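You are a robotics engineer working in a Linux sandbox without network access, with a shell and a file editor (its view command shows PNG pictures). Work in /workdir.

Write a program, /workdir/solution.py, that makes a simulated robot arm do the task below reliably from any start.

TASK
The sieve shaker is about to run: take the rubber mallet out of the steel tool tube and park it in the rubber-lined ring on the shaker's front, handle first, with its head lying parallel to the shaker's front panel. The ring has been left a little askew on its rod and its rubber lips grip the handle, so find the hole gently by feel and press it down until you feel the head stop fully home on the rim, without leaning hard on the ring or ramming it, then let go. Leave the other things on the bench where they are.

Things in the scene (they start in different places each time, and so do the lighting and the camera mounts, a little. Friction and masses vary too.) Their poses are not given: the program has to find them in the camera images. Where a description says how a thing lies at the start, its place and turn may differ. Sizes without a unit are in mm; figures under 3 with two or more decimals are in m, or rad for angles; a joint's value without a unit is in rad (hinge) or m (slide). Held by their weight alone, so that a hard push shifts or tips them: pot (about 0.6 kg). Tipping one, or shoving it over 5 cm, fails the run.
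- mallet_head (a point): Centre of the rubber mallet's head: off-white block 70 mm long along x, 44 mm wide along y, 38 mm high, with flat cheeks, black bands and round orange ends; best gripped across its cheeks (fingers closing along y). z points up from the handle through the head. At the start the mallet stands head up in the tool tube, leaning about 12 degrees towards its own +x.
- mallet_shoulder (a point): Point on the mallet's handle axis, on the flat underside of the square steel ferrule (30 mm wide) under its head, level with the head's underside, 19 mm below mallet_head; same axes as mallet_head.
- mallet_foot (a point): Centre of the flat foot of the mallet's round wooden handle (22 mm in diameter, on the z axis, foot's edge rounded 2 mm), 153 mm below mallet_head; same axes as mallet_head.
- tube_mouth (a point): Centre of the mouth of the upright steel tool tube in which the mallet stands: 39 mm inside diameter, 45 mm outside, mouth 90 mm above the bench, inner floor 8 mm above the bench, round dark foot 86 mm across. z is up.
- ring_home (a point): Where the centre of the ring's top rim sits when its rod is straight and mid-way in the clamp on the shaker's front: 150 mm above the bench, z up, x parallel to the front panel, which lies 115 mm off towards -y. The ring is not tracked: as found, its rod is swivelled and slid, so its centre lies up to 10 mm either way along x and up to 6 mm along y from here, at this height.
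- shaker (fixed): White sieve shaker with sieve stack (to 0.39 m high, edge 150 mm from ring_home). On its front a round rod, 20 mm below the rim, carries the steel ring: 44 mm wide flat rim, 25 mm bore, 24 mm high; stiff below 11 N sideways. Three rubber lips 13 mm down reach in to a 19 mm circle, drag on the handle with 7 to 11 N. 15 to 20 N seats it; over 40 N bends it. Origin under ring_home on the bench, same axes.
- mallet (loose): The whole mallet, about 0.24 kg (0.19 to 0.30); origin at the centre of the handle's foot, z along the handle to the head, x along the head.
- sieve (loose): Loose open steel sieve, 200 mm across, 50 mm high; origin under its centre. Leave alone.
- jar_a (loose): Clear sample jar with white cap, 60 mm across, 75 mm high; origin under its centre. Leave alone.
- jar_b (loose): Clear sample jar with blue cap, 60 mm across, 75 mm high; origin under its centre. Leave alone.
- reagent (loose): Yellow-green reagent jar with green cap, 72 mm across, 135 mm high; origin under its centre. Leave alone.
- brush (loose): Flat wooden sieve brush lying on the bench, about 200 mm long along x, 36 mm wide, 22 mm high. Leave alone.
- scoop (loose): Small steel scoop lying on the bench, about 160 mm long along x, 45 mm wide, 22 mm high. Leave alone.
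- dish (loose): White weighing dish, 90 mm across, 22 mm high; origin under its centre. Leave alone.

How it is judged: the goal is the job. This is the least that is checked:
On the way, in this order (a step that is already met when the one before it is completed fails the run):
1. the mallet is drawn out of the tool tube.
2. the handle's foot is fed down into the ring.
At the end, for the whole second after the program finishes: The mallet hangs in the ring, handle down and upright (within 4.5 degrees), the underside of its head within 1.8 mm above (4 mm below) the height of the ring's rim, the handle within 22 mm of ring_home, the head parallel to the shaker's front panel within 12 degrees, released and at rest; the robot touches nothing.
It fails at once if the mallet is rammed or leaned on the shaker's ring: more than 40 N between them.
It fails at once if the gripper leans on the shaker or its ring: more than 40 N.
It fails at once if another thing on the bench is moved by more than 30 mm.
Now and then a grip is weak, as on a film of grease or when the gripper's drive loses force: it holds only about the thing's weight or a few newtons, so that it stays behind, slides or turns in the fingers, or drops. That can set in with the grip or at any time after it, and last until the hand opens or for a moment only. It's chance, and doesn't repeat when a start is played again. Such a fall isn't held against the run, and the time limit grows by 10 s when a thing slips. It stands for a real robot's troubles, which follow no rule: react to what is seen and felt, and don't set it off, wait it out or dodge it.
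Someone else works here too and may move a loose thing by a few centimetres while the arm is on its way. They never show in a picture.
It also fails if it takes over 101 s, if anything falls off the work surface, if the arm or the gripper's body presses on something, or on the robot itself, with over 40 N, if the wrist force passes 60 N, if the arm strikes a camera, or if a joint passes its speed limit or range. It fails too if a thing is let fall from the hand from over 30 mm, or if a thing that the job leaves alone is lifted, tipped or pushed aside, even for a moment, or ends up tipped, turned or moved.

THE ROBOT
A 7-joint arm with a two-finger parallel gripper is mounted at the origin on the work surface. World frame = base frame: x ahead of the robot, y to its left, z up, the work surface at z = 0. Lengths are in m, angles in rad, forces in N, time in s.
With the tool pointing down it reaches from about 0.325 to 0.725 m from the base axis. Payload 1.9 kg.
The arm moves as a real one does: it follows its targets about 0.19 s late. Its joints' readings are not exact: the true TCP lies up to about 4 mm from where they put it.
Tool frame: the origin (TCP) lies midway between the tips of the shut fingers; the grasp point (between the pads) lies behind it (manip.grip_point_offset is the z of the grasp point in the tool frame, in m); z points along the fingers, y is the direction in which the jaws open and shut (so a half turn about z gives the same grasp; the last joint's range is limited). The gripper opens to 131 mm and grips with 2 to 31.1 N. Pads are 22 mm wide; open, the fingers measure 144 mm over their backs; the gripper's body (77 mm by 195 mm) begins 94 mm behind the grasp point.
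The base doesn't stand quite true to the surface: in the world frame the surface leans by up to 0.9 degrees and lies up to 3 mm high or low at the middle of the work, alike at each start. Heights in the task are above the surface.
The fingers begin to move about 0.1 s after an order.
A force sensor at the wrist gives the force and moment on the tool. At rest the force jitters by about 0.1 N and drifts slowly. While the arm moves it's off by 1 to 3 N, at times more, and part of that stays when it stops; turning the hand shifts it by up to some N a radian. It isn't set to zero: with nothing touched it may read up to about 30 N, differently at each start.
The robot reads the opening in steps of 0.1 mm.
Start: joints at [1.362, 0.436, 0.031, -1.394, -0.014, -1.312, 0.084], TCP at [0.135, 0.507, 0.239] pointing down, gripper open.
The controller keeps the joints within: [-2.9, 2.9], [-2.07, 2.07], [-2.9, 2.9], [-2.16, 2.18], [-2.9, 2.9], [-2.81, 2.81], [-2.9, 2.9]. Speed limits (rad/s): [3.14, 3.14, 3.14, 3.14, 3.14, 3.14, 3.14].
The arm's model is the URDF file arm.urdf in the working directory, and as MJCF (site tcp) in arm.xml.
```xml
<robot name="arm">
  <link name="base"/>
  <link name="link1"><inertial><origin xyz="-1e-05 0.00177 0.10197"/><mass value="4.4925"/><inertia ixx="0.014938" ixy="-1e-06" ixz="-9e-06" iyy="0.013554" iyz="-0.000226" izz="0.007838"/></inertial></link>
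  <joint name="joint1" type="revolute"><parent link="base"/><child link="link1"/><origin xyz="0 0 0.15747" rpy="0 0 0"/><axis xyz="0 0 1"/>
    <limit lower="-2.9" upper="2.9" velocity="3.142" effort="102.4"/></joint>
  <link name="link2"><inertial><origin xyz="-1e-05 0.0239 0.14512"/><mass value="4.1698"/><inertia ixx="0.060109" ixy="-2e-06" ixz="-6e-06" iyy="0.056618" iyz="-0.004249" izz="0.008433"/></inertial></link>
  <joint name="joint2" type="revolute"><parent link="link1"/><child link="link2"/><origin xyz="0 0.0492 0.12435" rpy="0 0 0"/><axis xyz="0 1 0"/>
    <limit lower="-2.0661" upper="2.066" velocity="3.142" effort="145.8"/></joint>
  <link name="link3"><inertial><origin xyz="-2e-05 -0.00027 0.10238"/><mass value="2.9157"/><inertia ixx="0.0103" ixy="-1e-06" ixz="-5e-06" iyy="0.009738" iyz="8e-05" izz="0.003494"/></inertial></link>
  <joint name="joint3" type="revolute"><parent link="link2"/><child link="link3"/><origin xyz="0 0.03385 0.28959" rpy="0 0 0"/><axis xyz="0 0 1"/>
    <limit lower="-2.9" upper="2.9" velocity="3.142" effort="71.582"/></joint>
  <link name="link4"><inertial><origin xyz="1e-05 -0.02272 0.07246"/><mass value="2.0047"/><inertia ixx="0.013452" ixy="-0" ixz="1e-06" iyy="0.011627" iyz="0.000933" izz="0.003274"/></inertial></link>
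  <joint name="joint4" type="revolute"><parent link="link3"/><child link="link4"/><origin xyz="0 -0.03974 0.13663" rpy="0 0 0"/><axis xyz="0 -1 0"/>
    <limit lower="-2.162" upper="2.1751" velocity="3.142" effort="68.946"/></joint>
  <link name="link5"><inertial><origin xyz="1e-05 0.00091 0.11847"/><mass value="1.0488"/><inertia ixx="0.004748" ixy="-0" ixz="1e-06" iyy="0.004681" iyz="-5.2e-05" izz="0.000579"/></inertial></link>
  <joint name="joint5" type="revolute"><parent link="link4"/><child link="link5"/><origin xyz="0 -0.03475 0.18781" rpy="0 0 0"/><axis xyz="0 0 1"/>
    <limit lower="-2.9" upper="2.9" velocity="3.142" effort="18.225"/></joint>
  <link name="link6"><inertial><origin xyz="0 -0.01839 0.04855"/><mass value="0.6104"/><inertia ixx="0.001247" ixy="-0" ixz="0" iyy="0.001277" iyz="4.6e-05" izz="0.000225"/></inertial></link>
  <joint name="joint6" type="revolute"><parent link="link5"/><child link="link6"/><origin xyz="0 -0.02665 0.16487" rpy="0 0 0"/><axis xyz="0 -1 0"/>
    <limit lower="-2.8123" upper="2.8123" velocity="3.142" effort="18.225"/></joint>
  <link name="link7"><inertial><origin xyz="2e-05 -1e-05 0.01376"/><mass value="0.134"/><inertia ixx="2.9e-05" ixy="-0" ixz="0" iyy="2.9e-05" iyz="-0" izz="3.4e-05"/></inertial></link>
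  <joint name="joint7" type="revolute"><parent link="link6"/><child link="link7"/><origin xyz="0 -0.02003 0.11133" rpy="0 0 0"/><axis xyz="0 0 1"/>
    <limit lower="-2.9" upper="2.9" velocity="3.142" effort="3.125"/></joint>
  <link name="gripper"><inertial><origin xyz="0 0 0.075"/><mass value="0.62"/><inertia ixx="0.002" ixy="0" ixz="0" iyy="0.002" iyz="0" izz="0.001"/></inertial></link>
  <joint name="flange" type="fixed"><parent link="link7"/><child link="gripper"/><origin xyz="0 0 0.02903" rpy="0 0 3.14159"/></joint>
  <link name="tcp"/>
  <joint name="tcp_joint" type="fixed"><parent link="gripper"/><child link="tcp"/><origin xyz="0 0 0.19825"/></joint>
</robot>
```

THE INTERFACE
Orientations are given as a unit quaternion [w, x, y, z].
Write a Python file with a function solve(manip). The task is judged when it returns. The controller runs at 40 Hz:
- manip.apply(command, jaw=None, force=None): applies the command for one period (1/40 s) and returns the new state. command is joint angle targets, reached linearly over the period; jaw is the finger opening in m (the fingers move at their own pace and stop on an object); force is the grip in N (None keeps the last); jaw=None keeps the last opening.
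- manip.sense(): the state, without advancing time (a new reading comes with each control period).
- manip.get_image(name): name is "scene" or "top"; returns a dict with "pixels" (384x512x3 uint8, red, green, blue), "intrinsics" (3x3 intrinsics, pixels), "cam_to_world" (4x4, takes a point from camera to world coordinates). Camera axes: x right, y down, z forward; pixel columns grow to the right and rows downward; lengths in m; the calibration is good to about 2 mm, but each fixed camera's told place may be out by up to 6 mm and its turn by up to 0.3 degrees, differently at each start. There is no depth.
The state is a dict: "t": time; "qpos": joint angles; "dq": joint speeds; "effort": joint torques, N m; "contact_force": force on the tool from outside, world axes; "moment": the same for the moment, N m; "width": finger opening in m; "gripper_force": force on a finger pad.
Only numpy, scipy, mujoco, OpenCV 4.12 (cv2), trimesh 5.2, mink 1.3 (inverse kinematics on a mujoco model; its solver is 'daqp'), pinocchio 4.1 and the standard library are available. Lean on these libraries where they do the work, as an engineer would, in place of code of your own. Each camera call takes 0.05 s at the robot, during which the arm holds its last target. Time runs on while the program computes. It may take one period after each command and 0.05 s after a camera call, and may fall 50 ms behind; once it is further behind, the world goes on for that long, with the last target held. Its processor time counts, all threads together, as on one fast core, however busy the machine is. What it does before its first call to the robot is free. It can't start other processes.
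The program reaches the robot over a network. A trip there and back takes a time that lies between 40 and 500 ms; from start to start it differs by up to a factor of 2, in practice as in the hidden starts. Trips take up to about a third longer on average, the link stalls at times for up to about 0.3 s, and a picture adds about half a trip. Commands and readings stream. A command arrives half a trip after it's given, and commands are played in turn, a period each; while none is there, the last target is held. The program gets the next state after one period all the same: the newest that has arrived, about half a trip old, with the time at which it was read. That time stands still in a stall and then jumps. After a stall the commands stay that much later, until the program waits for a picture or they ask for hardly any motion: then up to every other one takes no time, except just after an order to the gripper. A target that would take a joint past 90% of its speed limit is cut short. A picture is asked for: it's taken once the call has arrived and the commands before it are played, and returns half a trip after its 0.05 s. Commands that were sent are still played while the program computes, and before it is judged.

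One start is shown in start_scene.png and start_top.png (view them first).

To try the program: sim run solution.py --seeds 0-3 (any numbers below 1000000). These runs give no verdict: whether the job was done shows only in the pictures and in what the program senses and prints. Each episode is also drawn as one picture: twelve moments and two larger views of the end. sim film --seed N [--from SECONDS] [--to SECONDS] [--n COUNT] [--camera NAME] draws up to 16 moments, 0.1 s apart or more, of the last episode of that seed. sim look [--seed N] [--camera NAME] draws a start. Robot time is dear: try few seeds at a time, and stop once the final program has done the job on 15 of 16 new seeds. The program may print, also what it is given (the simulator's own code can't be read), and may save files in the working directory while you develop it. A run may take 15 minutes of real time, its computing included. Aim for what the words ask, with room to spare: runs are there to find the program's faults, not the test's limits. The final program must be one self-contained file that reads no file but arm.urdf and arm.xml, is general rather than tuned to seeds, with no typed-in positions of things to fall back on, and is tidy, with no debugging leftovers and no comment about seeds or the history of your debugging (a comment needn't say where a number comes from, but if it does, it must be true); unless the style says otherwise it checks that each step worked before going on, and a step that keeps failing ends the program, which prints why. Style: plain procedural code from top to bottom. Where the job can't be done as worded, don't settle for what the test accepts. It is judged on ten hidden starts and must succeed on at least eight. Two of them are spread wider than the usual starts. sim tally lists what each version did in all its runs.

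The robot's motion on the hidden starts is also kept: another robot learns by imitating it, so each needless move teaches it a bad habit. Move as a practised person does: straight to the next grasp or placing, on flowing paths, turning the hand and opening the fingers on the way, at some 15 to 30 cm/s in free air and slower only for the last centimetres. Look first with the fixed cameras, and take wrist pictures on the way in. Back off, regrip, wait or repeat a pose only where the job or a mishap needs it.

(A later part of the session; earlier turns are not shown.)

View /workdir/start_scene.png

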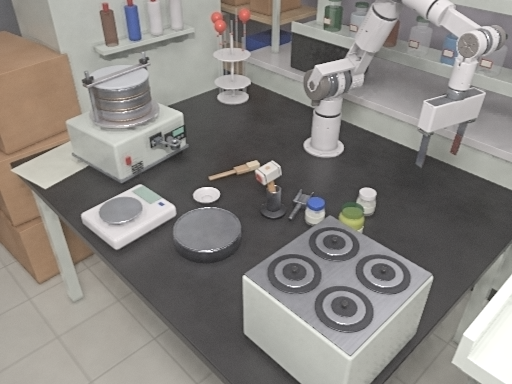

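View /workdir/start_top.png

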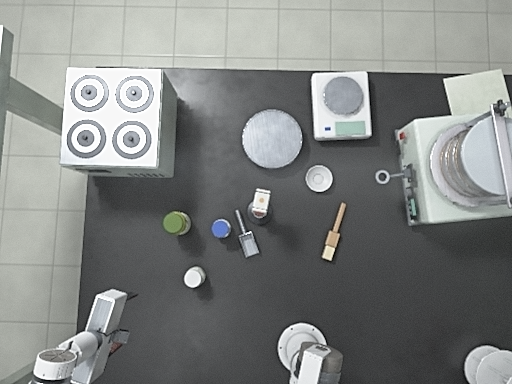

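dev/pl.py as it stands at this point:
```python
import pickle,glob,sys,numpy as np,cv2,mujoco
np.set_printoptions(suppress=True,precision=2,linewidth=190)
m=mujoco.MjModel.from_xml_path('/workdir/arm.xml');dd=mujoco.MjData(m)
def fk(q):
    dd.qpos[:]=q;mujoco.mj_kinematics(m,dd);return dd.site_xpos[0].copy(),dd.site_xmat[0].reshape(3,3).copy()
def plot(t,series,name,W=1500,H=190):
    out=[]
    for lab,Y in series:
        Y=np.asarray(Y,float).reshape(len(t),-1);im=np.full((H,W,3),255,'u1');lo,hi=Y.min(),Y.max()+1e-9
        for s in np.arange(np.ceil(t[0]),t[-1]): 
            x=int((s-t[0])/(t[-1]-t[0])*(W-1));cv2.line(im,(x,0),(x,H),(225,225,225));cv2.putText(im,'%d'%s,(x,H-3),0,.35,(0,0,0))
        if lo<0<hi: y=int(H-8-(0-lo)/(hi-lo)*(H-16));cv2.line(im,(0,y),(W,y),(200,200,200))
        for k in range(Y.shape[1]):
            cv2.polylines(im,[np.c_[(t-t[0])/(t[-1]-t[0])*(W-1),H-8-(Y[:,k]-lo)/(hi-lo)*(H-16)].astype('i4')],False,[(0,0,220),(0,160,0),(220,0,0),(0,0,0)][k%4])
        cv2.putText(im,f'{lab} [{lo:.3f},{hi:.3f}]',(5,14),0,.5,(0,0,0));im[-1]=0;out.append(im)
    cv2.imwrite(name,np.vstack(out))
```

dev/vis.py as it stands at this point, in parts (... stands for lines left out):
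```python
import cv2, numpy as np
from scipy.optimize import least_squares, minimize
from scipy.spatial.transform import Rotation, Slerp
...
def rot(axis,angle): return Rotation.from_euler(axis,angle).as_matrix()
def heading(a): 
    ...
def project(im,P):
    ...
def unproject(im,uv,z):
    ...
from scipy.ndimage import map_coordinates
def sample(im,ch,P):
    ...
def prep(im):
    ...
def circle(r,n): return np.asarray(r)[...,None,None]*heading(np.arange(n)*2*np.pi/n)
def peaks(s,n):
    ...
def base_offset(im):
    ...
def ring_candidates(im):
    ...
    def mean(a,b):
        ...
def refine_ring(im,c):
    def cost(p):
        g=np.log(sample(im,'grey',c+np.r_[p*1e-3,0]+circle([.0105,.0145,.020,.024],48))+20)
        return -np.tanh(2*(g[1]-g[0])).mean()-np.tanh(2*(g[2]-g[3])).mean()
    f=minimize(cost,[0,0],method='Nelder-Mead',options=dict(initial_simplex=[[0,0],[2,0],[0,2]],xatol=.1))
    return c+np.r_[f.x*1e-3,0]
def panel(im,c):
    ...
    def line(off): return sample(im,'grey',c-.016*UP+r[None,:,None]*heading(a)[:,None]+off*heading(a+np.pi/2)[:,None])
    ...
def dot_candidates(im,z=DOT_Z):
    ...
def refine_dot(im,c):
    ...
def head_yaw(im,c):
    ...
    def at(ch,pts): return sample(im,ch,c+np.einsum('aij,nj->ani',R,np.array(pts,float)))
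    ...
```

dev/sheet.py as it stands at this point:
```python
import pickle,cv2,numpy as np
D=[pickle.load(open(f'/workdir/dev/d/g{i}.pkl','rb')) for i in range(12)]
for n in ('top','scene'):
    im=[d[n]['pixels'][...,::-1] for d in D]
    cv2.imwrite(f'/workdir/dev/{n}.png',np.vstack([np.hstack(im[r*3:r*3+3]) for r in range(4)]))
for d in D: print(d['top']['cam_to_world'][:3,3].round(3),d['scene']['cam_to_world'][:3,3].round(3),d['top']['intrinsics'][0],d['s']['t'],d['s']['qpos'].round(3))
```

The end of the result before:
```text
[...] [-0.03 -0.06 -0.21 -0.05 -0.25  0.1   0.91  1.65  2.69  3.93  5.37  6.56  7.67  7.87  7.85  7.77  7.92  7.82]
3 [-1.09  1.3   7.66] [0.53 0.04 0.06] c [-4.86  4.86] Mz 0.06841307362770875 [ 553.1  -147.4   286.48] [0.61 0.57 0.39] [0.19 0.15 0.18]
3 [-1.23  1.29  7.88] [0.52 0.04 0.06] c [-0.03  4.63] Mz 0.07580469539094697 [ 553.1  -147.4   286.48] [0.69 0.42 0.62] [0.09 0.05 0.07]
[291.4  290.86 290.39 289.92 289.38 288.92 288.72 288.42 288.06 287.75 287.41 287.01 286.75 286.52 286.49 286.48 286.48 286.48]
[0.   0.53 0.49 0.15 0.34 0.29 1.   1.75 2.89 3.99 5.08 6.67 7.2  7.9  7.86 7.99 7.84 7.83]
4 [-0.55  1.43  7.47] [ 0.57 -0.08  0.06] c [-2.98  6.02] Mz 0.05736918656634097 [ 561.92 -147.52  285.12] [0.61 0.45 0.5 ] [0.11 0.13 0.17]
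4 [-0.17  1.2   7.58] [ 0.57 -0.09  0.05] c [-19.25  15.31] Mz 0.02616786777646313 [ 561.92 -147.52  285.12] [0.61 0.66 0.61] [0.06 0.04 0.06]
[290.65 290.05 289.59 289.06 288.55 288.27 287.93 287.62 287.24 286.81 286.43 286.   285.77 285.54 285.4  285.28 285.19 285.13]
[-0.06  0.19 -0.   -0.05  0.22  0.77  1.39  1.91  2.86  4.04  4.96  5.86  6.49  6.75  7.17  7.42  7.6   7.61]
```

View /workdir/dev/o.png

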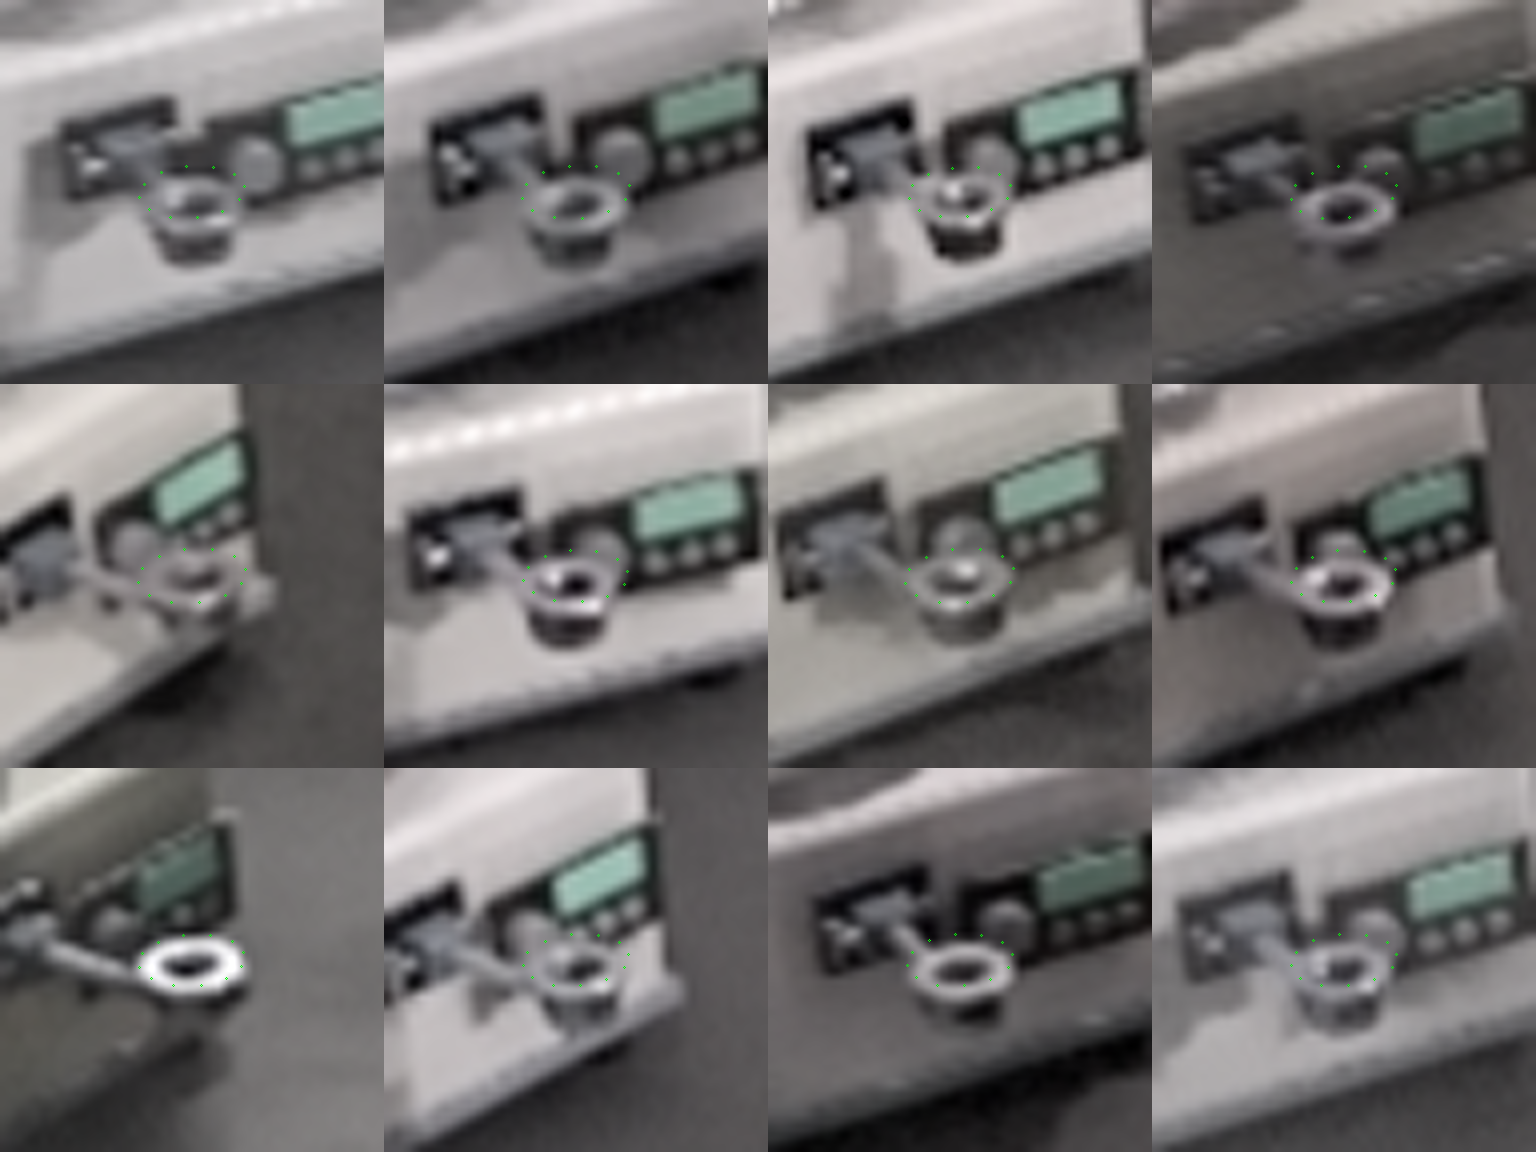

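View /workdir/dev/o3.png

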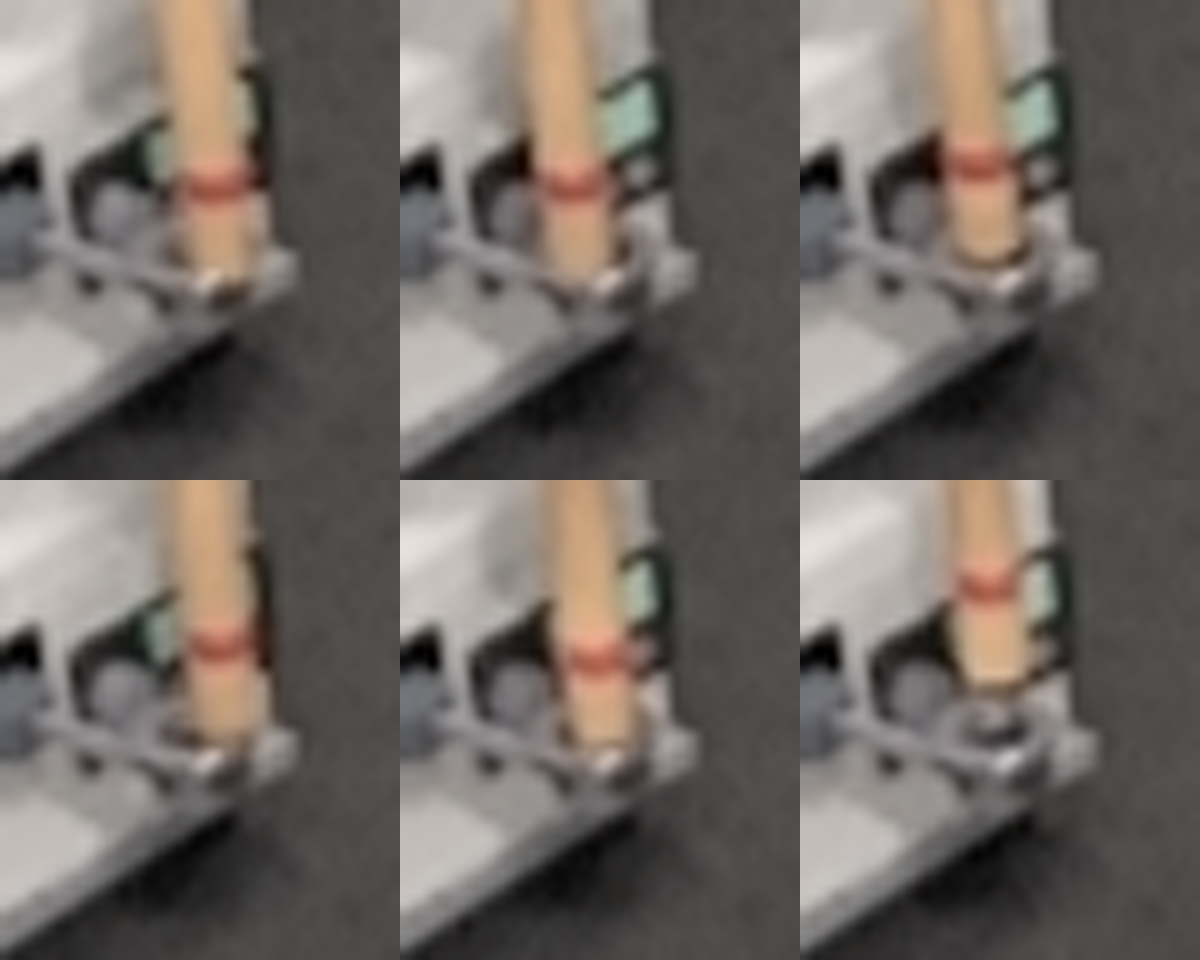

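```bash
cd /workdir/dev; cat > a4.py <<'E'
from pl import *
from vis import *
L=pickle.load(open(sorted(glob.glob('exp_*.pkl'))[0],'rb'));log=L['log']
tg=[l[0] for l in log];i=tg.index('close');F0=log[i-38][4]['contact_force'];M0=log[i-38][4]['moment']
for l in log[i-4:i+90:2]:
    s=l[4];print(l[0],s['t'],(fk(s['qpos'])[0]-log[i][1])*1e3,s['contact_force']-F0,s['moment']-M0,s['width'],s['gripper_force'])
tag,n,im,s,p,R=L['ims'][5];im=prep(im);Rm=rot('z',L['yaw']);h=p+.0115*-R[:,2]
b=base_offset(prep(L['ims'][1][2]))[0];print(b);h=h+np.r_[b[:2],0]
v=im['cam_to_world'][:3,3]-h;v[2]=0;v/=np.linalg.norm(v);sd=np.cross(UP,v)
g=np.mgrid[-60:60:.25,-180:40:.25]*1e-3
def rect(o,a,b):
    uv=project(im,o+g[0].T[::-1,:,None]*a+g[1].T[::-1,:,None]*b).astype('f4');w=cv2.remap(im['pixels'],uv,None,cv2.INTER_CUBIC)[...,::-1].copy()
    for k in range(0,880,40): cv2.line(w,(0,k),(15,k),(0,255,0));cv2.putText(w,str(40-k//4),(18,k+4),0,.4,(0,255,0))
    for k in range(0,480,40): cv2.line(w,(k,0),(k,15),(0,255,0))
    return w
cv2.imwrite('o.png',np.hstack([rect(h+.011*v,sd,UP),rect(h+.035*Rm[:,0],Rm[:,1],UP),rect(h+.019*UP,Rm[:,1],-Rm[:,0])]))
E
python a4.py
```

View /workdir/dev/o.png

```text
down 5.325 [ 0.22  0.07 42.98] [ 0.31 -0.29  0.21] [ 0.01 -0.   -0.01] 0.08000399999999999 0.0
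down 5.3833 [ 0.11  0.03 35.78] [0.88 0.39 0.5 ] [-0.    0.01  0.  ] 0.08000399999999999 0.0
close 5.4333 [-0.    0.02 29.45] [0.23 0.79 0.64] [ 0.01  0.   -0.01] 0.08000399999999999 0.0
close 5.4833 [-0.1   0.01 23.33] [-0.38  0.54 -0.12] [-0.    0.   -0.01] 0.08000399999999999 0.0
close 5.525 [-0.17 -0.   18.56] [-0.23  0.75 -0.57] [ 0.01 -0.01 -0.  ] 0.08000399999999999 0.0
close 5.5833 [-0.24 -0.   12.69] [ 0.16  0.4  -0.52] [ 0.01 -0.   -0.  ] 0.08000399999999999 0.0
close 5.6333 [-0.27 -0.02  8.63] [-0.02  0.36 -0.24] [ 0.    0.   -0.01] 0.08000399999999999 0.0
close 5.6917 [-0.26 -0.02  5.12] [-0.3   0.7   0.13] [-0.   -0.01 -0.01] 0.08000399999999999 0.0
close 5.725 [-0.22 -0.    3.73] [-0.29  0.48  0.6 ] [ 0.01 -0.   -0.01] 0.08000399999999999 0.0
close 5.775 [-0.11  0.03  2.35] [ 0.31  0.18 -0.24] [0. 0. 0.] 0.07921299999999999 0.0
close 5.8417 [0.07 0.07 1.42] [-0.26  0.18 -0.19] [-0.  0.  0.] 0.069834 0.0
close 5.8917 [0.16 0.08 1.07] [-0.28  0.77 -0.28] [-0.  0.  0.] 0.060115999999999996 0.0
close 5.9333 [0.18 0.11 0.85] [-0.09  0.74 -0.25] [-0.01  0.   -0.  ] 0.051528 0.0
close 5.9917 [0.2  0.51 0.69] [-0.45  1.36  0.37] [0.17 0.07 0.01] 0.043731 30.93473115004599
close 6.0417 [0.17 0.52 0.7 ] [-0.49  1.    0.62] [ 0.1   0.04 -0.01] 0.043731 30.910084233619273
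close 6.0583 [0.19 0.49 0.69] [-0.58  1.05  0.93] [ 0.14  0.06 -0.01] 0.043731 30.917068803682923
close 6.1333 [0.23 0.48 0.66] [-0.32  1.24  1.18] [ 0.18  0.09 -0.02] 0.043731 30.91984760016203
close 6.1917 [0.23 0.51 0.65] [-0.16  1.25  1.68] [ 0.14  0.08 -0.02] 0.043731 30.91664136853069
close 6.2333 [0.26 0.46 0.64] [-0.56  1.22  1.85] [ 0.2   0.11 -0.02] 0.043731 30.92581464909017
close 6.2833 [0.26 0.49 0.62] [-0.24  1.26  2.09] [ 0.18  0.09 -0.01] 0.043731 30.92164081055671
close 6.3417 [0.27 0.49 0.62] [-0.27  1.19  2.36] [ 0.19  0.09 -0.02] 0.043731 30.922920084558427
close 6.3833 [0.29 0.48 0.6 ] [-0.21  1.33  2.55] [ 0.24  0.11 -0.02] 0.043731 30.928414659574628
close 6.4417 [0.29 0.5  0.59] [-0.21  1.32  2.81] [ 0.22  0.1  -0.02] 0.043731 30.926753925159574
close 6.4917 [0.3  0.51 0.58] [-0.21  1.31  3.11] [ 0.23  0.11 -0.03] 0.043731 30.92856811825186
close 6.5417 [0.3  0.49 0.57] [-0.28  1.45  3.37] [ 0.25  0.1  -0.03] 0.043731 30.932515156455338
close 6.5833 [0.3  0.5  0.57] [-0.25  1.52  3.6 ] [ 0.26  0.11 -0.03] 0.043731 30.931755658239126
lift 7.075 [0.37 0.47 0.5 ] [-0.31  1.75  5.47] [ 0.37  0.12 -0.03] 0.043731 30.946213575080037
lift 7.125 [0.36 0.47 0.49] [-0.34  1.84  5.39] [ 0.38  0.13 -0.04] 0.043731 30.946328951977193
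lift 7.175 [0.37 0.46 0.5 ] [-0.38  1.75  5.47] [ 0.38  0.13 -0.04] 0.043731 30.946011347696185
lift 7.225 [0.36 0.47 0.5 ] [-0.2   1.89  5.55] [ 0.37  0.13 -0.04] 0.043731 30.94615393783897
lift 7.275 [0.37 0.47 0.5 ] [-0.34  1.85  5.47] [ 0.38  0.11 -0.03] 0.043731 30.946151870302856
lift 7.3167 [0.37 0.46 0.5 ] [-0.32  1.84  5.44] [ 0.38  0.12 -0.02] 0.043731 30.94680694397539
lift 7.3167 [0.37 0.46 0.5 ] [-0.32  1.84  5.44] [ 0.38  0.12 -0.02] 0.043731 30.94680694397539
lift 7.425 [0.38 0.47 0.49] [-0.34  1.84  5.81] [ 0.37  0.14 -0.03] 0.043731 30.946657438762486
lift 7.475 [0.42 0.47 0.45] [-0.27  1.88  6.73] [ 0.39  0.18 -0.04] 0.043731 30.950927236117423
lift 7.5167 [0.47 0.47 0.42] [-0.12  1.9   7.36] [ 0.41  0.22 -0.04] 0.043731 30.95433561131358
lift 7.5667 [0.26 0.37 0.46] [0.12 1.67 6.13] [ 0.42  0.16 -0.04] 0.043731 30.956281763501465
lift 7.625 [-0.04  0.24  0.53] [0.3  1.97 6.31] [ 0.48  0.17 -0.03] 0.043731 30.96303087193519
lift 7.6667 [-0.35  0.08  0.59] [0.08 1.76 6.43] [ 0.52  0.18 -0.04] 0.043731 30.970712956041098
lift 7.725 [-1.52 -0.26  0.84] [0.11 1.25 4.16] [ 0.49  0.16 -0.03] 0.043731 30.96443982794881
lift 7.7667 [-2.8  -0.53  1.15] [0.11 1.43 1.63] [ 0.43  0.09 -0.02] 0.043731 30.9507358353585
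lift 7.8083 [-4.52 -1.    1.6 ] [ 0.12  0.15 -1.61] [ 0.34 -0.07 -0.03] 0.043731 30.929823615588248
lift 7.8583 [-6.74 -2.09  2.86] [ 0.26  0.07 -3.95] [ 0.16 -0.25 -0.02] 0.043731 30.905889817513525
lift 7.925 [-9.35 -3.58  8.02] [ 0.03  0.75 -2.81] [ 0.07 -0.18  0.01] 0.043731 30.900307525880635
lift 7.9583 [-10.7   -4.19  11.95] [-0.15  0.59 -2.71] [ 0.02 -0.08 -0.  ] 0.043731 30.900791154708713
lift 8.025 [-13.59  -4.93  21.13] [-1.    0.63 -2.19] [ 0.    0.07 -0.01] 0.043731 30.899465256370604
lift 8.075 [-15.77  -5.4   29.05] [ 0.55  0.09 -2.73] [-0.    0.16 -0.01] 0.043731 30.899378343019634
[0.01 0.   0.08]
```

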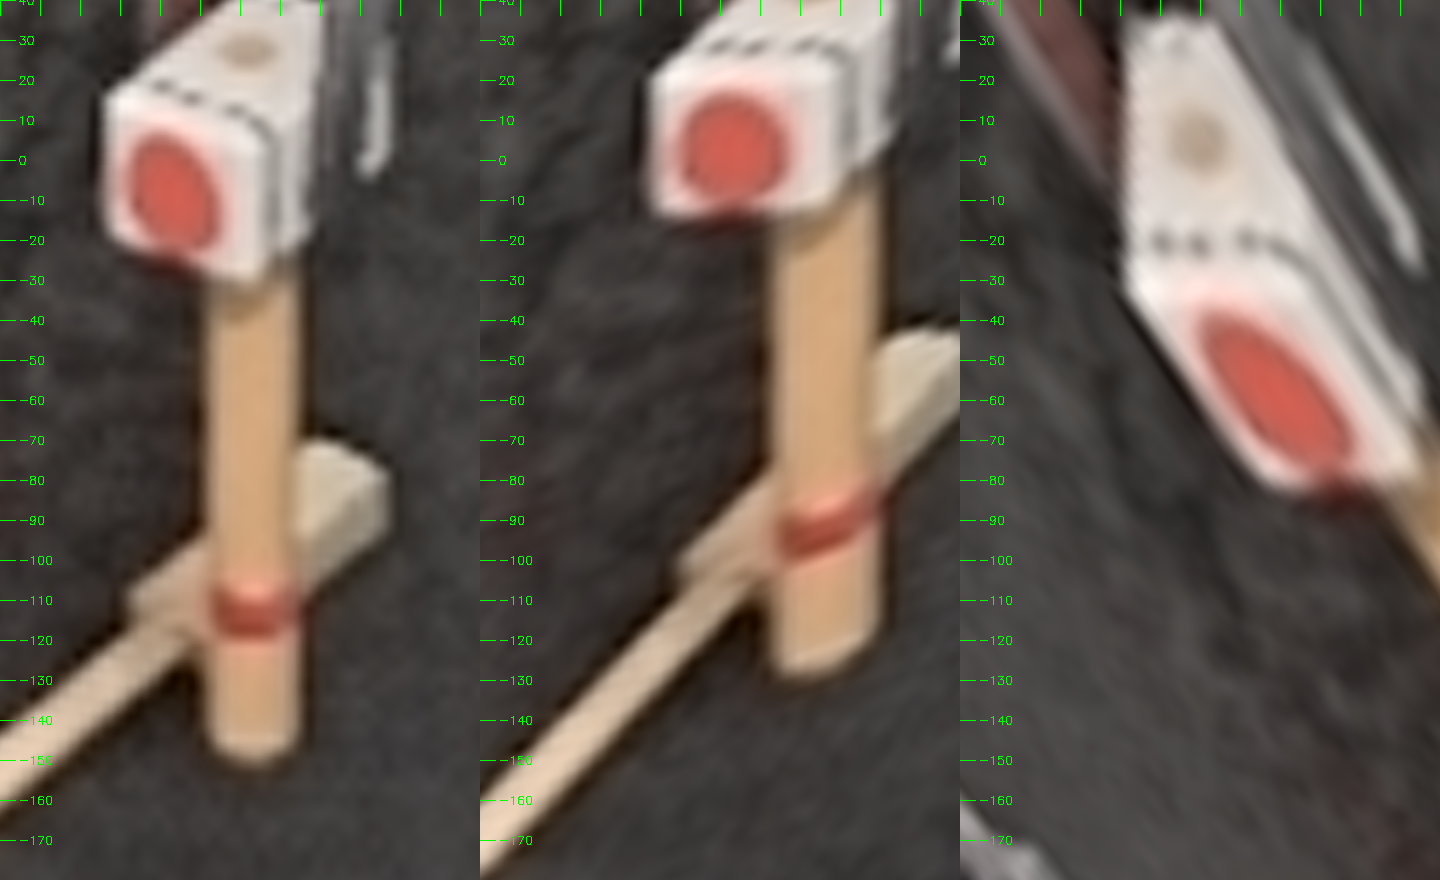

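```bash
cd /workdir; cat > solution.py <<'E'
"""Take the mallet out of its tube and park it in the ring on the sieve shaker.

Lengths are in m, angles in rad, forces in N. A pose is a pair (position, rotation matrix);
the mallet's pose is that of the centre of its head.
"""
from types import SimpleNamespace

import cv2
import mink
import mujoco
import numpy as np
from scipy.optimize import least_squares, minimize
from scipy.spatial.transform import Rotation

DT = 1 / 40
UP = np.array([0.0, 0.0, 1.0])

HEAD_WIDTH = 0.044
HEAD_HALF_HEIGHT = 0.019
FOOT = 0.153                # head centre to the foot of the handle
BAND = 0.117                # head centre to the orange band on the handle
LEAN = np.radians(12)
HEAD_IN_TUBE = 0.1596       # height of the head centre while the mallet leans in the tube
TUBE_PIVOT = 0.114          # head centre to where the leaning handle crosses the tube's axis
RIM = 0.150
RING_STIFFNESS = 3300       # N/m, downwards

OPENING = 0.080
GRIP_FORCE = 31.0
HOVER = 0.020               # foot above the rim while it is lined up
TOUCH_FORCE = 4.0
SEAT_FORCE = 17.0
TRIES = 5


class Failed(Exception):
    """The job cannot go on."""


class Slipped(Exception):
    """The mallet is not held as it should be and has to be gripped anew."""


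# ---------------------------------------------------------------- geometry

def turn(axis, angle):
    return Rotation.from_euler(axis, angle).as_matrix()


def unit(v):
    return v / np.linalg.norm(v, axis=-1, keepdims=True)


def heading(angle):
    return np.stack([np.cos(angle), np.sin(angle), np.zeros_like(angle)], -1)


def circles(radii, count):
    return np.asarray(radii)[:, None, None] * heading(np.arange(count) * 2 * np.pi / count)


def grid(xs, ys, zs):
    return np.stack(np.meshgrid(xs, ys, zs, indexing="ij"), -1).reshape(-1, 3)


def compose(a, b):
    return a[0] + a[1] @ b[0], a[1] @ b[1]


def inverse(a):
    return -a[1].T @ a[0], a[1].T


def along(mallet, distance):
    """The point on the handle's axis `distance` below the head centre."""
    return mallet[0] - distance * mallet[1][:, 2]


def level(rotation):
    """The upright rotation with the same heading."""
    return turn("z", np.arctan2(-rotation[0, 1], rotation[1, 1]))


def angle_between(a, b):
    return Rotation.from_matrix(a @ b.T).magnitude()


# ---------------------------------------------------------------- pictures

def take_picture(manip, name, camera=None):
    """A picture split into the channels used below; `camera` replaces the told camera pose."""
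    image = manip.get_image(name)
    r, g, b = cv2.split(image["pixels"].astype(np.float32))
    grey = (r + g + b) / 3
    return {"grey": grey, "log": np.log(grey + 20), "tan": r - b, "orange": r - 2 * g + b,
            "K": image["intrinsics"], "camera": image["cam_to_world"] if camera is None else camera}


def project(view, points):
    camera = view["camera"]
    uvw = (points - camera[:3, 3]) @ (camera[:3, :3] @ view["K"].T)
    return uvw[..., :2] / uvw[..., 2:]


def unproject(view, pixels, height):
    camera = view["camera"]
    rays = np.c_[pixels, np.ones(len(pixels))] @ np.linalg.inv(view["K"]).T @ camera[:3, :3].T
    return camera[:3, 3] + rays * (height - camera[2, 3]) / rays[:, 2:]


def sample(view, channel, points):
    """A channel's values where the world points appear."""
    pixels = project(view, points).astype(np.float32)
    values = cv2.remap(view[channel], pixels.reshape(-1, pixels.shape[-2], 2), None,
                       cv2.INTER_CUBIC, borderMode=cv2.BORDER_REPLICATE)
    return values.reshape(pixels.shape[:-1])


def peaks(response, count):
    rows, columns = np.nonzero((response == cv2.dilate(response, np.ones((7, 7)))) & (response > 0))
    return np.c_[columns, rows][np.argsort(-response[rows, columns])[:count]]


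def corrected_camera(view, ties):
    """The camera pose, near the told one, that best meets ties (true point, seen point, error in pixels)."""
    true, seen, error = map(np.array, zip(*ties))
    pixels = project(view, seen)

    def camera(x):
        pose = view["camera"].copy()
        pose[:3, 3] += 0.003 * x[:3]
        pose[:3, :3] = Rotation.from_rotvec(0.0026 * x[3:]).as_matrix() @ pose[:3, :3]
        return pose

    def residual(x):
        miss = project({**view, "camera": camera(x)}, true) - pixels
        return np.r_[(miss / error[:, None]).ravel(), x]

    return camera(least_squares(residual, np.zeros(6), method="lm").x)


def base_tie(view):
    """Ties the centre of the robot's round foot plate, as seen, to the origin."""
    origin = 0.005 * UP
    radii = np.arange(0.058, 0.104, 0.001)
    spokes = heading(np.radians(np.arange(-40, 130, 3)))
    centre = origin
    for _ in range(2):
        grey = sample(view, "grey", centre + radii[:, None] * spokes[:, None])
        edge = centre + radii[1 + (grey[:, :-2] - grey[:, 2:]).argmax(1), None] * spokes
        fit = least_squares(lambda c: np.linalg.norm(edge[:, :2] - c[:2], axis=1) - c[2],
                            [*centre[:2], 0.08], loss="cauchy", f_scale=0.001)
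        centre = np.r_[fit.x[:2], origin[2]]
    trusted = np.median(abs(fit.fun)) < 0.002 and abs(fit.x[2] - 0.08) < 0.004
    return origin, centre, 0.25 if trusted else 100.0


def centre_ring(view, guess):
    """The centre of the bright rim nearest to the guess."""
    probes = circles([0.0105, 0.0145, 0.020, 0.024], 48)

    def cost(shift):
        bore, inner, outer, outside = sample(view, "log", guess + np.r_[shift, 0] + probes)
        return -np.tanh(2 * (inner - bore)).mean() - np.tanh(2 * (outer - outside)).mean()

    fit = minimize(cost, [0, 0], method="Nelder-Mead",
                   options={"initial_simplex": [[0, 0], [0.002, 0], [0, 0.002]], "xatol": 1e-4, "fatol": 1})
    return guess + np.r_[fit.x, 0]


def find_ring(top):
    """The centre of the rim: a bright circle with a dark bore and dark surroundings."""
    radius = np.hypot(*np.mgrid[-12:13, -12:13]) * (top["camera"][2, 3] - RIM) / top["K"][0, 0]
    bore, rim, outside = (cv2.filter2D(top["log"], -1, mask / mask.sum()) for mask in (
        radius < 0.009, abs(radius - 0.0175) < 0.0035, abs(radius - 0.0285) < 0.0035))
    candidates = unproject(top, peaks(rim - np.maximum(bore, outside), 30), RIM)
    log = sample(top, "log", candidates[:, None, None] + circles([0.007, 0.0175, 0.028], 24))
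    score = np.percentile(log[:, 1] - np.maximum(log[:, 0], log[:, 2]), 25, axis=1)
    if score.max() < 0.15:
        raise Failed("the ring is not to be seen")
    return centre_ring(top, candidates[score.argmax()])


def sharpness(view, centre, across, lengthwise, offsets, extent):
    """How sharp the edges are that run `lengthwise`, at `offsets` across from the centre."""
    points = centre + offsets[:, None, None] * across + np.linspace(-extent, extent, 40)[:, None] * lengthwise
    return (np.diff(sample(view, "log", points).mean(1)) ** 2).sum()


def find_panel_yaw(top, ring):
    """The direction of the front panel: follow the rod, then line up with the housing's edges."""
    angles = np.radians(np.arange(0, 360, 2))
    spokes = ring - 0.016 * UP + np.arange(0.035, 0.075, 0.004)[:, None] * heading(angles)[:, None]
    rod, left, right = (sample(top, "grey", spokes + side * heading(angles + np.pi / 2)[:, None])
                        for side in (0, 0.012, -0.012))
    rod_angle = angles[np.median(rod - np.maximum(left, right), axis=1).argmax()]
    return np.pi / 2 + max(rod_angle + np.radians(np.arange(-9, 9.1, 0.5)), key=lambda a: sharpness(
        top, ring, heading(a), heading(a + np.pi / 2), np.arange(0.05, 0.16, 0.002), 0.13))


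def find_mallet(top):
    """The mallet in its tube: a tan dot on a white face, with an orange end on the side it leans away from."""
    blobs = cv2.GaussianBlur(top["tan"], (0, 0), 1.2) - cv2.GaussianBlur(top["tan"], (0, 0), 3.5)
    dots = unproject(top, peaks(blobs, 120), HEAD_IN_TUBE + HEAD_HALF_HEIGHT * np.cos(LEAN))
    around = dots[:, None, None] + circles([0.002, 0.015], 16)
    tan, grey = sample(top, "tan", around), sample(top, "grey", around)
    on_white = np.clip(grey[:, 1].min(1) / np.maximum(grey[:, 0].mean(1), 1), 0, 1) ** 4
    dottiness = np.maximum(tan[:, 0].mean(1) - np.percentile(tan[:, 1], 85, axis=1), 0) * on_white
    yaws = np.radians(np.arange(0, 360, 6))
    end = grid([-0.036], [-0.008, 0, 0.008], [-0.012, -0.019, -0.026]) @ turn("y", LEAN).T
    orange = sample(top, "orange", dots[:, None, None] + end @ turn("z", yaws[:, None]).transpose(0, 2, 1)).mean(2)
    score = dottiness * np.clip(orange.max(1), 0, 40)
    best = score.argmax()
    if score[best] < 100:
        raise Failed("the mallet is not to be seen")

    dot = dots[best]
    patch = circles(np.sqrt(np.linspace(0.01, 1, 12)) * 0.012, 24).reshape(-1, 3)
    for _ in range(3):
        tan = sample(top, "tan", dot + patch)
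        dot = dot + np.average(patch, 0, np.maximum(tan - (tan.max() + np.percentile(tan, 10)) / 2, 0))

    def edges(rotation):
        x, y, _ = rotation.T
        return (sharpness(top, dot, y, x, np.arange(-0.032, 0.033, 0.001), 0.026)
                + sharpness(top, dot, x, y, np.arange(-0.042, 0.043, 0.001), 0.018))

    yaws = yaws[orange[best].argmax()] + np.radians(np.arange(-25, 26))
    rotation = max(turn("z", yaws[:, None]) @ turn("y", LEAN), key=edges)
    return dot - HEAD_HALF_HEIGHT * rotation[:, 2], rotation


# The mallet's marks: channel, contrast that counts as faint, points on the mark, points beside it.
# Their x axis (and on the head, y too) is taken to be the one that faces the camera.
HANDLE_MARKS = [
    ("tan", 20, *(grid([0], [-y, y], np.linspace(-0.147, -0.042, 14)) for y in (0.008, 0.014))),
    ("tan", 40, *(grid([0.010], [-0.004, 0, 0.004], [z]) for z in (0.004 - FOOT, -0.004 - FOOT))),
    ("orange", 30, grid([0.0105], [-0.005, 0, 0.005], [-0.002 - BAND, 0.002 - BAND]),
     grid([0.0105], [-0.005, 0, 0.005], [-0.009 - BAND, 0.009 - BAND])),
]
HEAD_MARKS = [
    ("orange", 10, *(np.roll(circles([0.011, 0.019], 10), 1, -1) + [0.035, 0, 0])),
    ("tan", 8, *(circles([0.004, 0.012], 8) + HEAD_HALF_HEIGHT * UP)),
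    ("grey", 25, *(np.r_[grid([-0.02, 0, 0.02], [-0.022 - d, 0.022 + d], [HEAD_HALF_HEIGHT]),
                         grid([-0.035 - d], [-0.012, 0, 0.012], [HEAD_HALF_HEIGHT]),
                         grid([-0.02, 0.02], [0.022], [-HEAD_HALF_HEIGHT - d])] for d in (-0.005, 0.004))),
]


def mallet_score(view, positions, rotations, with_head):
    """How well each of many mallet poses agrees with the picture."""
    x, y, z = rotations.transpose(2, 0, 1)
    sight = view["camera"][:3, 3] - positions
    side = unit(np.cross(z, sight))
    groups = [(np.stack([np.cross(side, z), side, z], 1), HANDLE_MARKS)]
    if with_head:
        facing = [a * np.sign((a * sight).sum(1, keepdims=True)) for a in (x, y)]
        groups.append((np.stack([*facing, z], 1), HEAD_MARKS))
    score = 0
    for axes, marks in groups:
        for channel, faint, on, beside in marks:
            on, beside = (sample(view, channel, positions[:, None] + p @ axes).mean(1) for p in (on, beside))
            score = score + np.arcsinh((on - beside) / faint)
    return score


def fit_mallet(view, guess, pivot, shift, swing, with_head=True):
    """The best mallet pose near the guess and its score, by a cross-entropy search.

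    `shift` and `swing` say how far it may be off along and about the guess's levelled axes;
    it swings about the point on its handle `pivot` below the head centre.
    """
    frame, centre = level(guess[1]), along(guess, pivot)
    spread = np.r_[shift, swing]
    random = np.random.default_rng(0)
    trials = random.uniform(-1, 1, (2000, 6)) * spread
    for keep in (40, 30, 20, 20, 20, 20, 20):
        turns = Rotation.from_rotvec(trials[:, 3:] @ frame.T).as_matrix()
        positions = centre + (turns @ (guess[0] - centre + trials[:, :3] @ frame.T)[..., None])[..., 0]
        rotations = turns @ guess[1]
        score = mallet_score(view, positions, rotations, with_head)
        order = np.argsort(-score)[:keep]
        elite = trials[order]
        steps = elite[random.integers(keep, size=250)] - elite[random.integers(keep, size=250)]
        trials = np.clip(np.r_[elite, elite[random.integers(keep // 3, size=250)] + 0.6 * steps], -spread, spread)
    return (positions[order[0]], rotations[order[0]]), score[order[0]]


def survey(manip):
    """Finds the mallet and the ring from above, and brings the scene camera into line with that."""
    top, scene = take_picture(manip, "top"), take_picture(manip, "scene")
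    top["camera"] = corrected_camera(top, [base_tie(top)])
    ring = find_ring(top)
    panel_yaw = find_panel_yaw(top, ring)
    mallet = find_mallet(top)

    base = base_tie(scene)
    aligned = {**scene, "camera": corrected_camera(scene, [base])}
    seen, score = fit_mallet(aligned, mallet, 0, [0.015, 0.015, 0], [0, 0, 0])
    print('first', score, (seen[0]-mallet[0])*1e3)
    aligned["camera"] = corrected_camera(aligned, [(base[0], base[0], base[2]), (mallet[0], seen[0], 0.4)])
    c = centre_ring(aligned, ring)
    print('ring', project(aligned,c)-project(aligned,ring))
    return SimpleNamespace(ring=ring, mallet=mallet, panel_yaw=panel_yaw, scene=aligned, c=c)
E
cat > dev/t1.py <<'E'
import sys,pickle,time;sys.path.insert(0,'/workdir')
from solution import *
np.set_printoptions(suppress=True,precision=2,linewidth=170)
T=[]
for i in range(12):
    d=pickle.load(open(f'/workdir/dev/d/g{i}.pkl','rb'));t0=time.process_time()
    w=survey(SimpleNamespace(get_image=lambda n:d[n]));t1=time.process_time()
    yaw=lambda R:np.degrees(np.arctan2(-R[0,1],R[1,1]))
    g=(w.mallet[0]+[.03,-.02,0],turn('z',.2)@w.mallet[1])
    m,s=fit_mallet(w.scene,g,TUBE_PIVOT,[.06,.06,0],[0,0,.5])
    print(i,w.ring*1e3,np.degrees(w.panel_yaw)%360,w.mallet[0]*1e3,round(yaw(w.mallet[1]),1),'refit',(m[0]-w.mallet[0])*1e3,round(yaw(m[1])-yaw(w.mallet[1]),1),s,round(t1-t0,3),round(time.process_time()-t1,3))
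    u=project(w.scene,w.ring);im=cv2.resize(cv2.getRectSubPix(d['scene']['pixels'],(32,32),tuple(map(float,u)))[...,::-1],None,fx=12,fy=12,interpolation=cv2.INTER_CUBIC)
    for c,col in((w.ring,(0,255,0)),(w.c,(0,0,255))):
      for q in project(w.scene,c+circles([.0125,.022],12)).reshape(-1,2)-u: cv2.circle(im,tuple((192+q*12).astype(int)),1,col,-1)
    T.append(im)
cv2.imwrite('/workdir/dev/o.png',np.vstack([np.hstack(T[r*4:r*4+4]) for r in range(3)]))
E
python dev/t1.py
```

View /workdir/dev/o.png

```text
first 5.470701 [-5.31 -2.03  0.  ]
ring [ 0.27 -2.95]
0 [ 551.7  -211.68  150.  ] 346.0 [493.86 283.89 159.6 ] 15.0 refit [-2.58 -1.02  0.  ] 1.3 5.4789343 0.14 0.032
first 4.1373854 [2.26 2.09 0.  ]
ring [-0.17  1.2 ]
1 [ 540.76 -180.53  150.  ] 349.0 [471.29 108.84 159.6 ] -21.0 refit [1.51 1.07 0.  ] 1.2 4.1384044 0.129 0.032
first 4.4082212 [-4.84 -1.47  0.  ]
ring [0.07 1.08]
2 [ 501.81 -203.74  150.  ] 348.00000000000006 [453.45 215.65 159.6 ] -31.0 refit [-2.41 -1.04  0.  ] -1.8 4.4086084 0.127 0.031
first 3.802742 [1.14 4.71 0.  ]
ring [-0.15  1.49]
3 [ 574.87 -187.71  150.  ] 347.5 [536.   186.52 159.6 ] -22.0 refit [0.39 2.31 0.  ] -2.1 3.814107 0.125 0.031
first 6.29904 [-4.21 -0.49  0.  ]
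ring [-0.1   0.47]
4 [ 559.28 -148.67  150.  ] 8.500000000000057 [582.18 161.82 159.6 ] 13.0 refit [-1.92 -0.35  0.  ] 0.0 6.295434 0.124 0.031
first 5.026046 [1.76 2.43 0.  ]
ring [-1.08  0.96]
5 [ 519.9  -186.77  150.  ] 347.49999999999994 [604.96 115.25 159.6 ] -9.0 refit [ 0.57  1.18 -0.  ] -2.0 5.0387125 0.129 0.033
first 6.388752 [-1.72 -2.65  0.  ]
ring [0.02 0.96]
6 [ 536.84 -139.41  150.  ] 354.50000000000006 [527.67 293.33 159.6 ] 23.0 refit [-0.6  -1.33  0.  ] 1.1 6.39429 0.128 0.032
first 4.028054 [2.92 2.03 0.  ]
ring [0.01 1.11]
7 [ 528.59 -205.65  150.  ] 355.5 [592.43 125.05 159.6 ] -12.0 refit [1.94 0.42 0.  ] 3.2 4.029928 0.124 0.032
first 3.5825477 [1.16 2.85 0.  ]
ring [-0.34  0.5 ]
8 [ 504.17 -128.68  150.  ] 7.5 [545.34 124.52 159.6 ] -10.0 refit [0.62 0.53 0.  ] 2.4 3.596025 0.127 0.031
first 5.971925 [-6.5  -1.54  0.  ]
ring [-0.45  1.49]
9 [ 572.88 -206.67  150.  ] 6.0 [533.67 273.02 159.6 ] 29.0 refit [-2.9  -0.87  0.  ] 2.4 5.992182 0.124 0.031
first 3.14464 [0.73 1.74 0.  ]
ring [0.11 1.15]
10 [ 558.23 -199.36  150.  ] 350.0 [648.17 185.09 159.6 ] -31.0 refit [0.61 0.64 0.  ] 6.3 3.57793 0.121 0.033
first 5.19477 [0.36 2.45 0.  ]
ring [-0.78  1.01]
11 [ 578.16 -219.55  150.  ] 349.0 [501.77  87.68 159.6 ] 25.0 refit [ 0.06  1.39 -0.  ] -0.7 5.198117 0.132 0.031
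```

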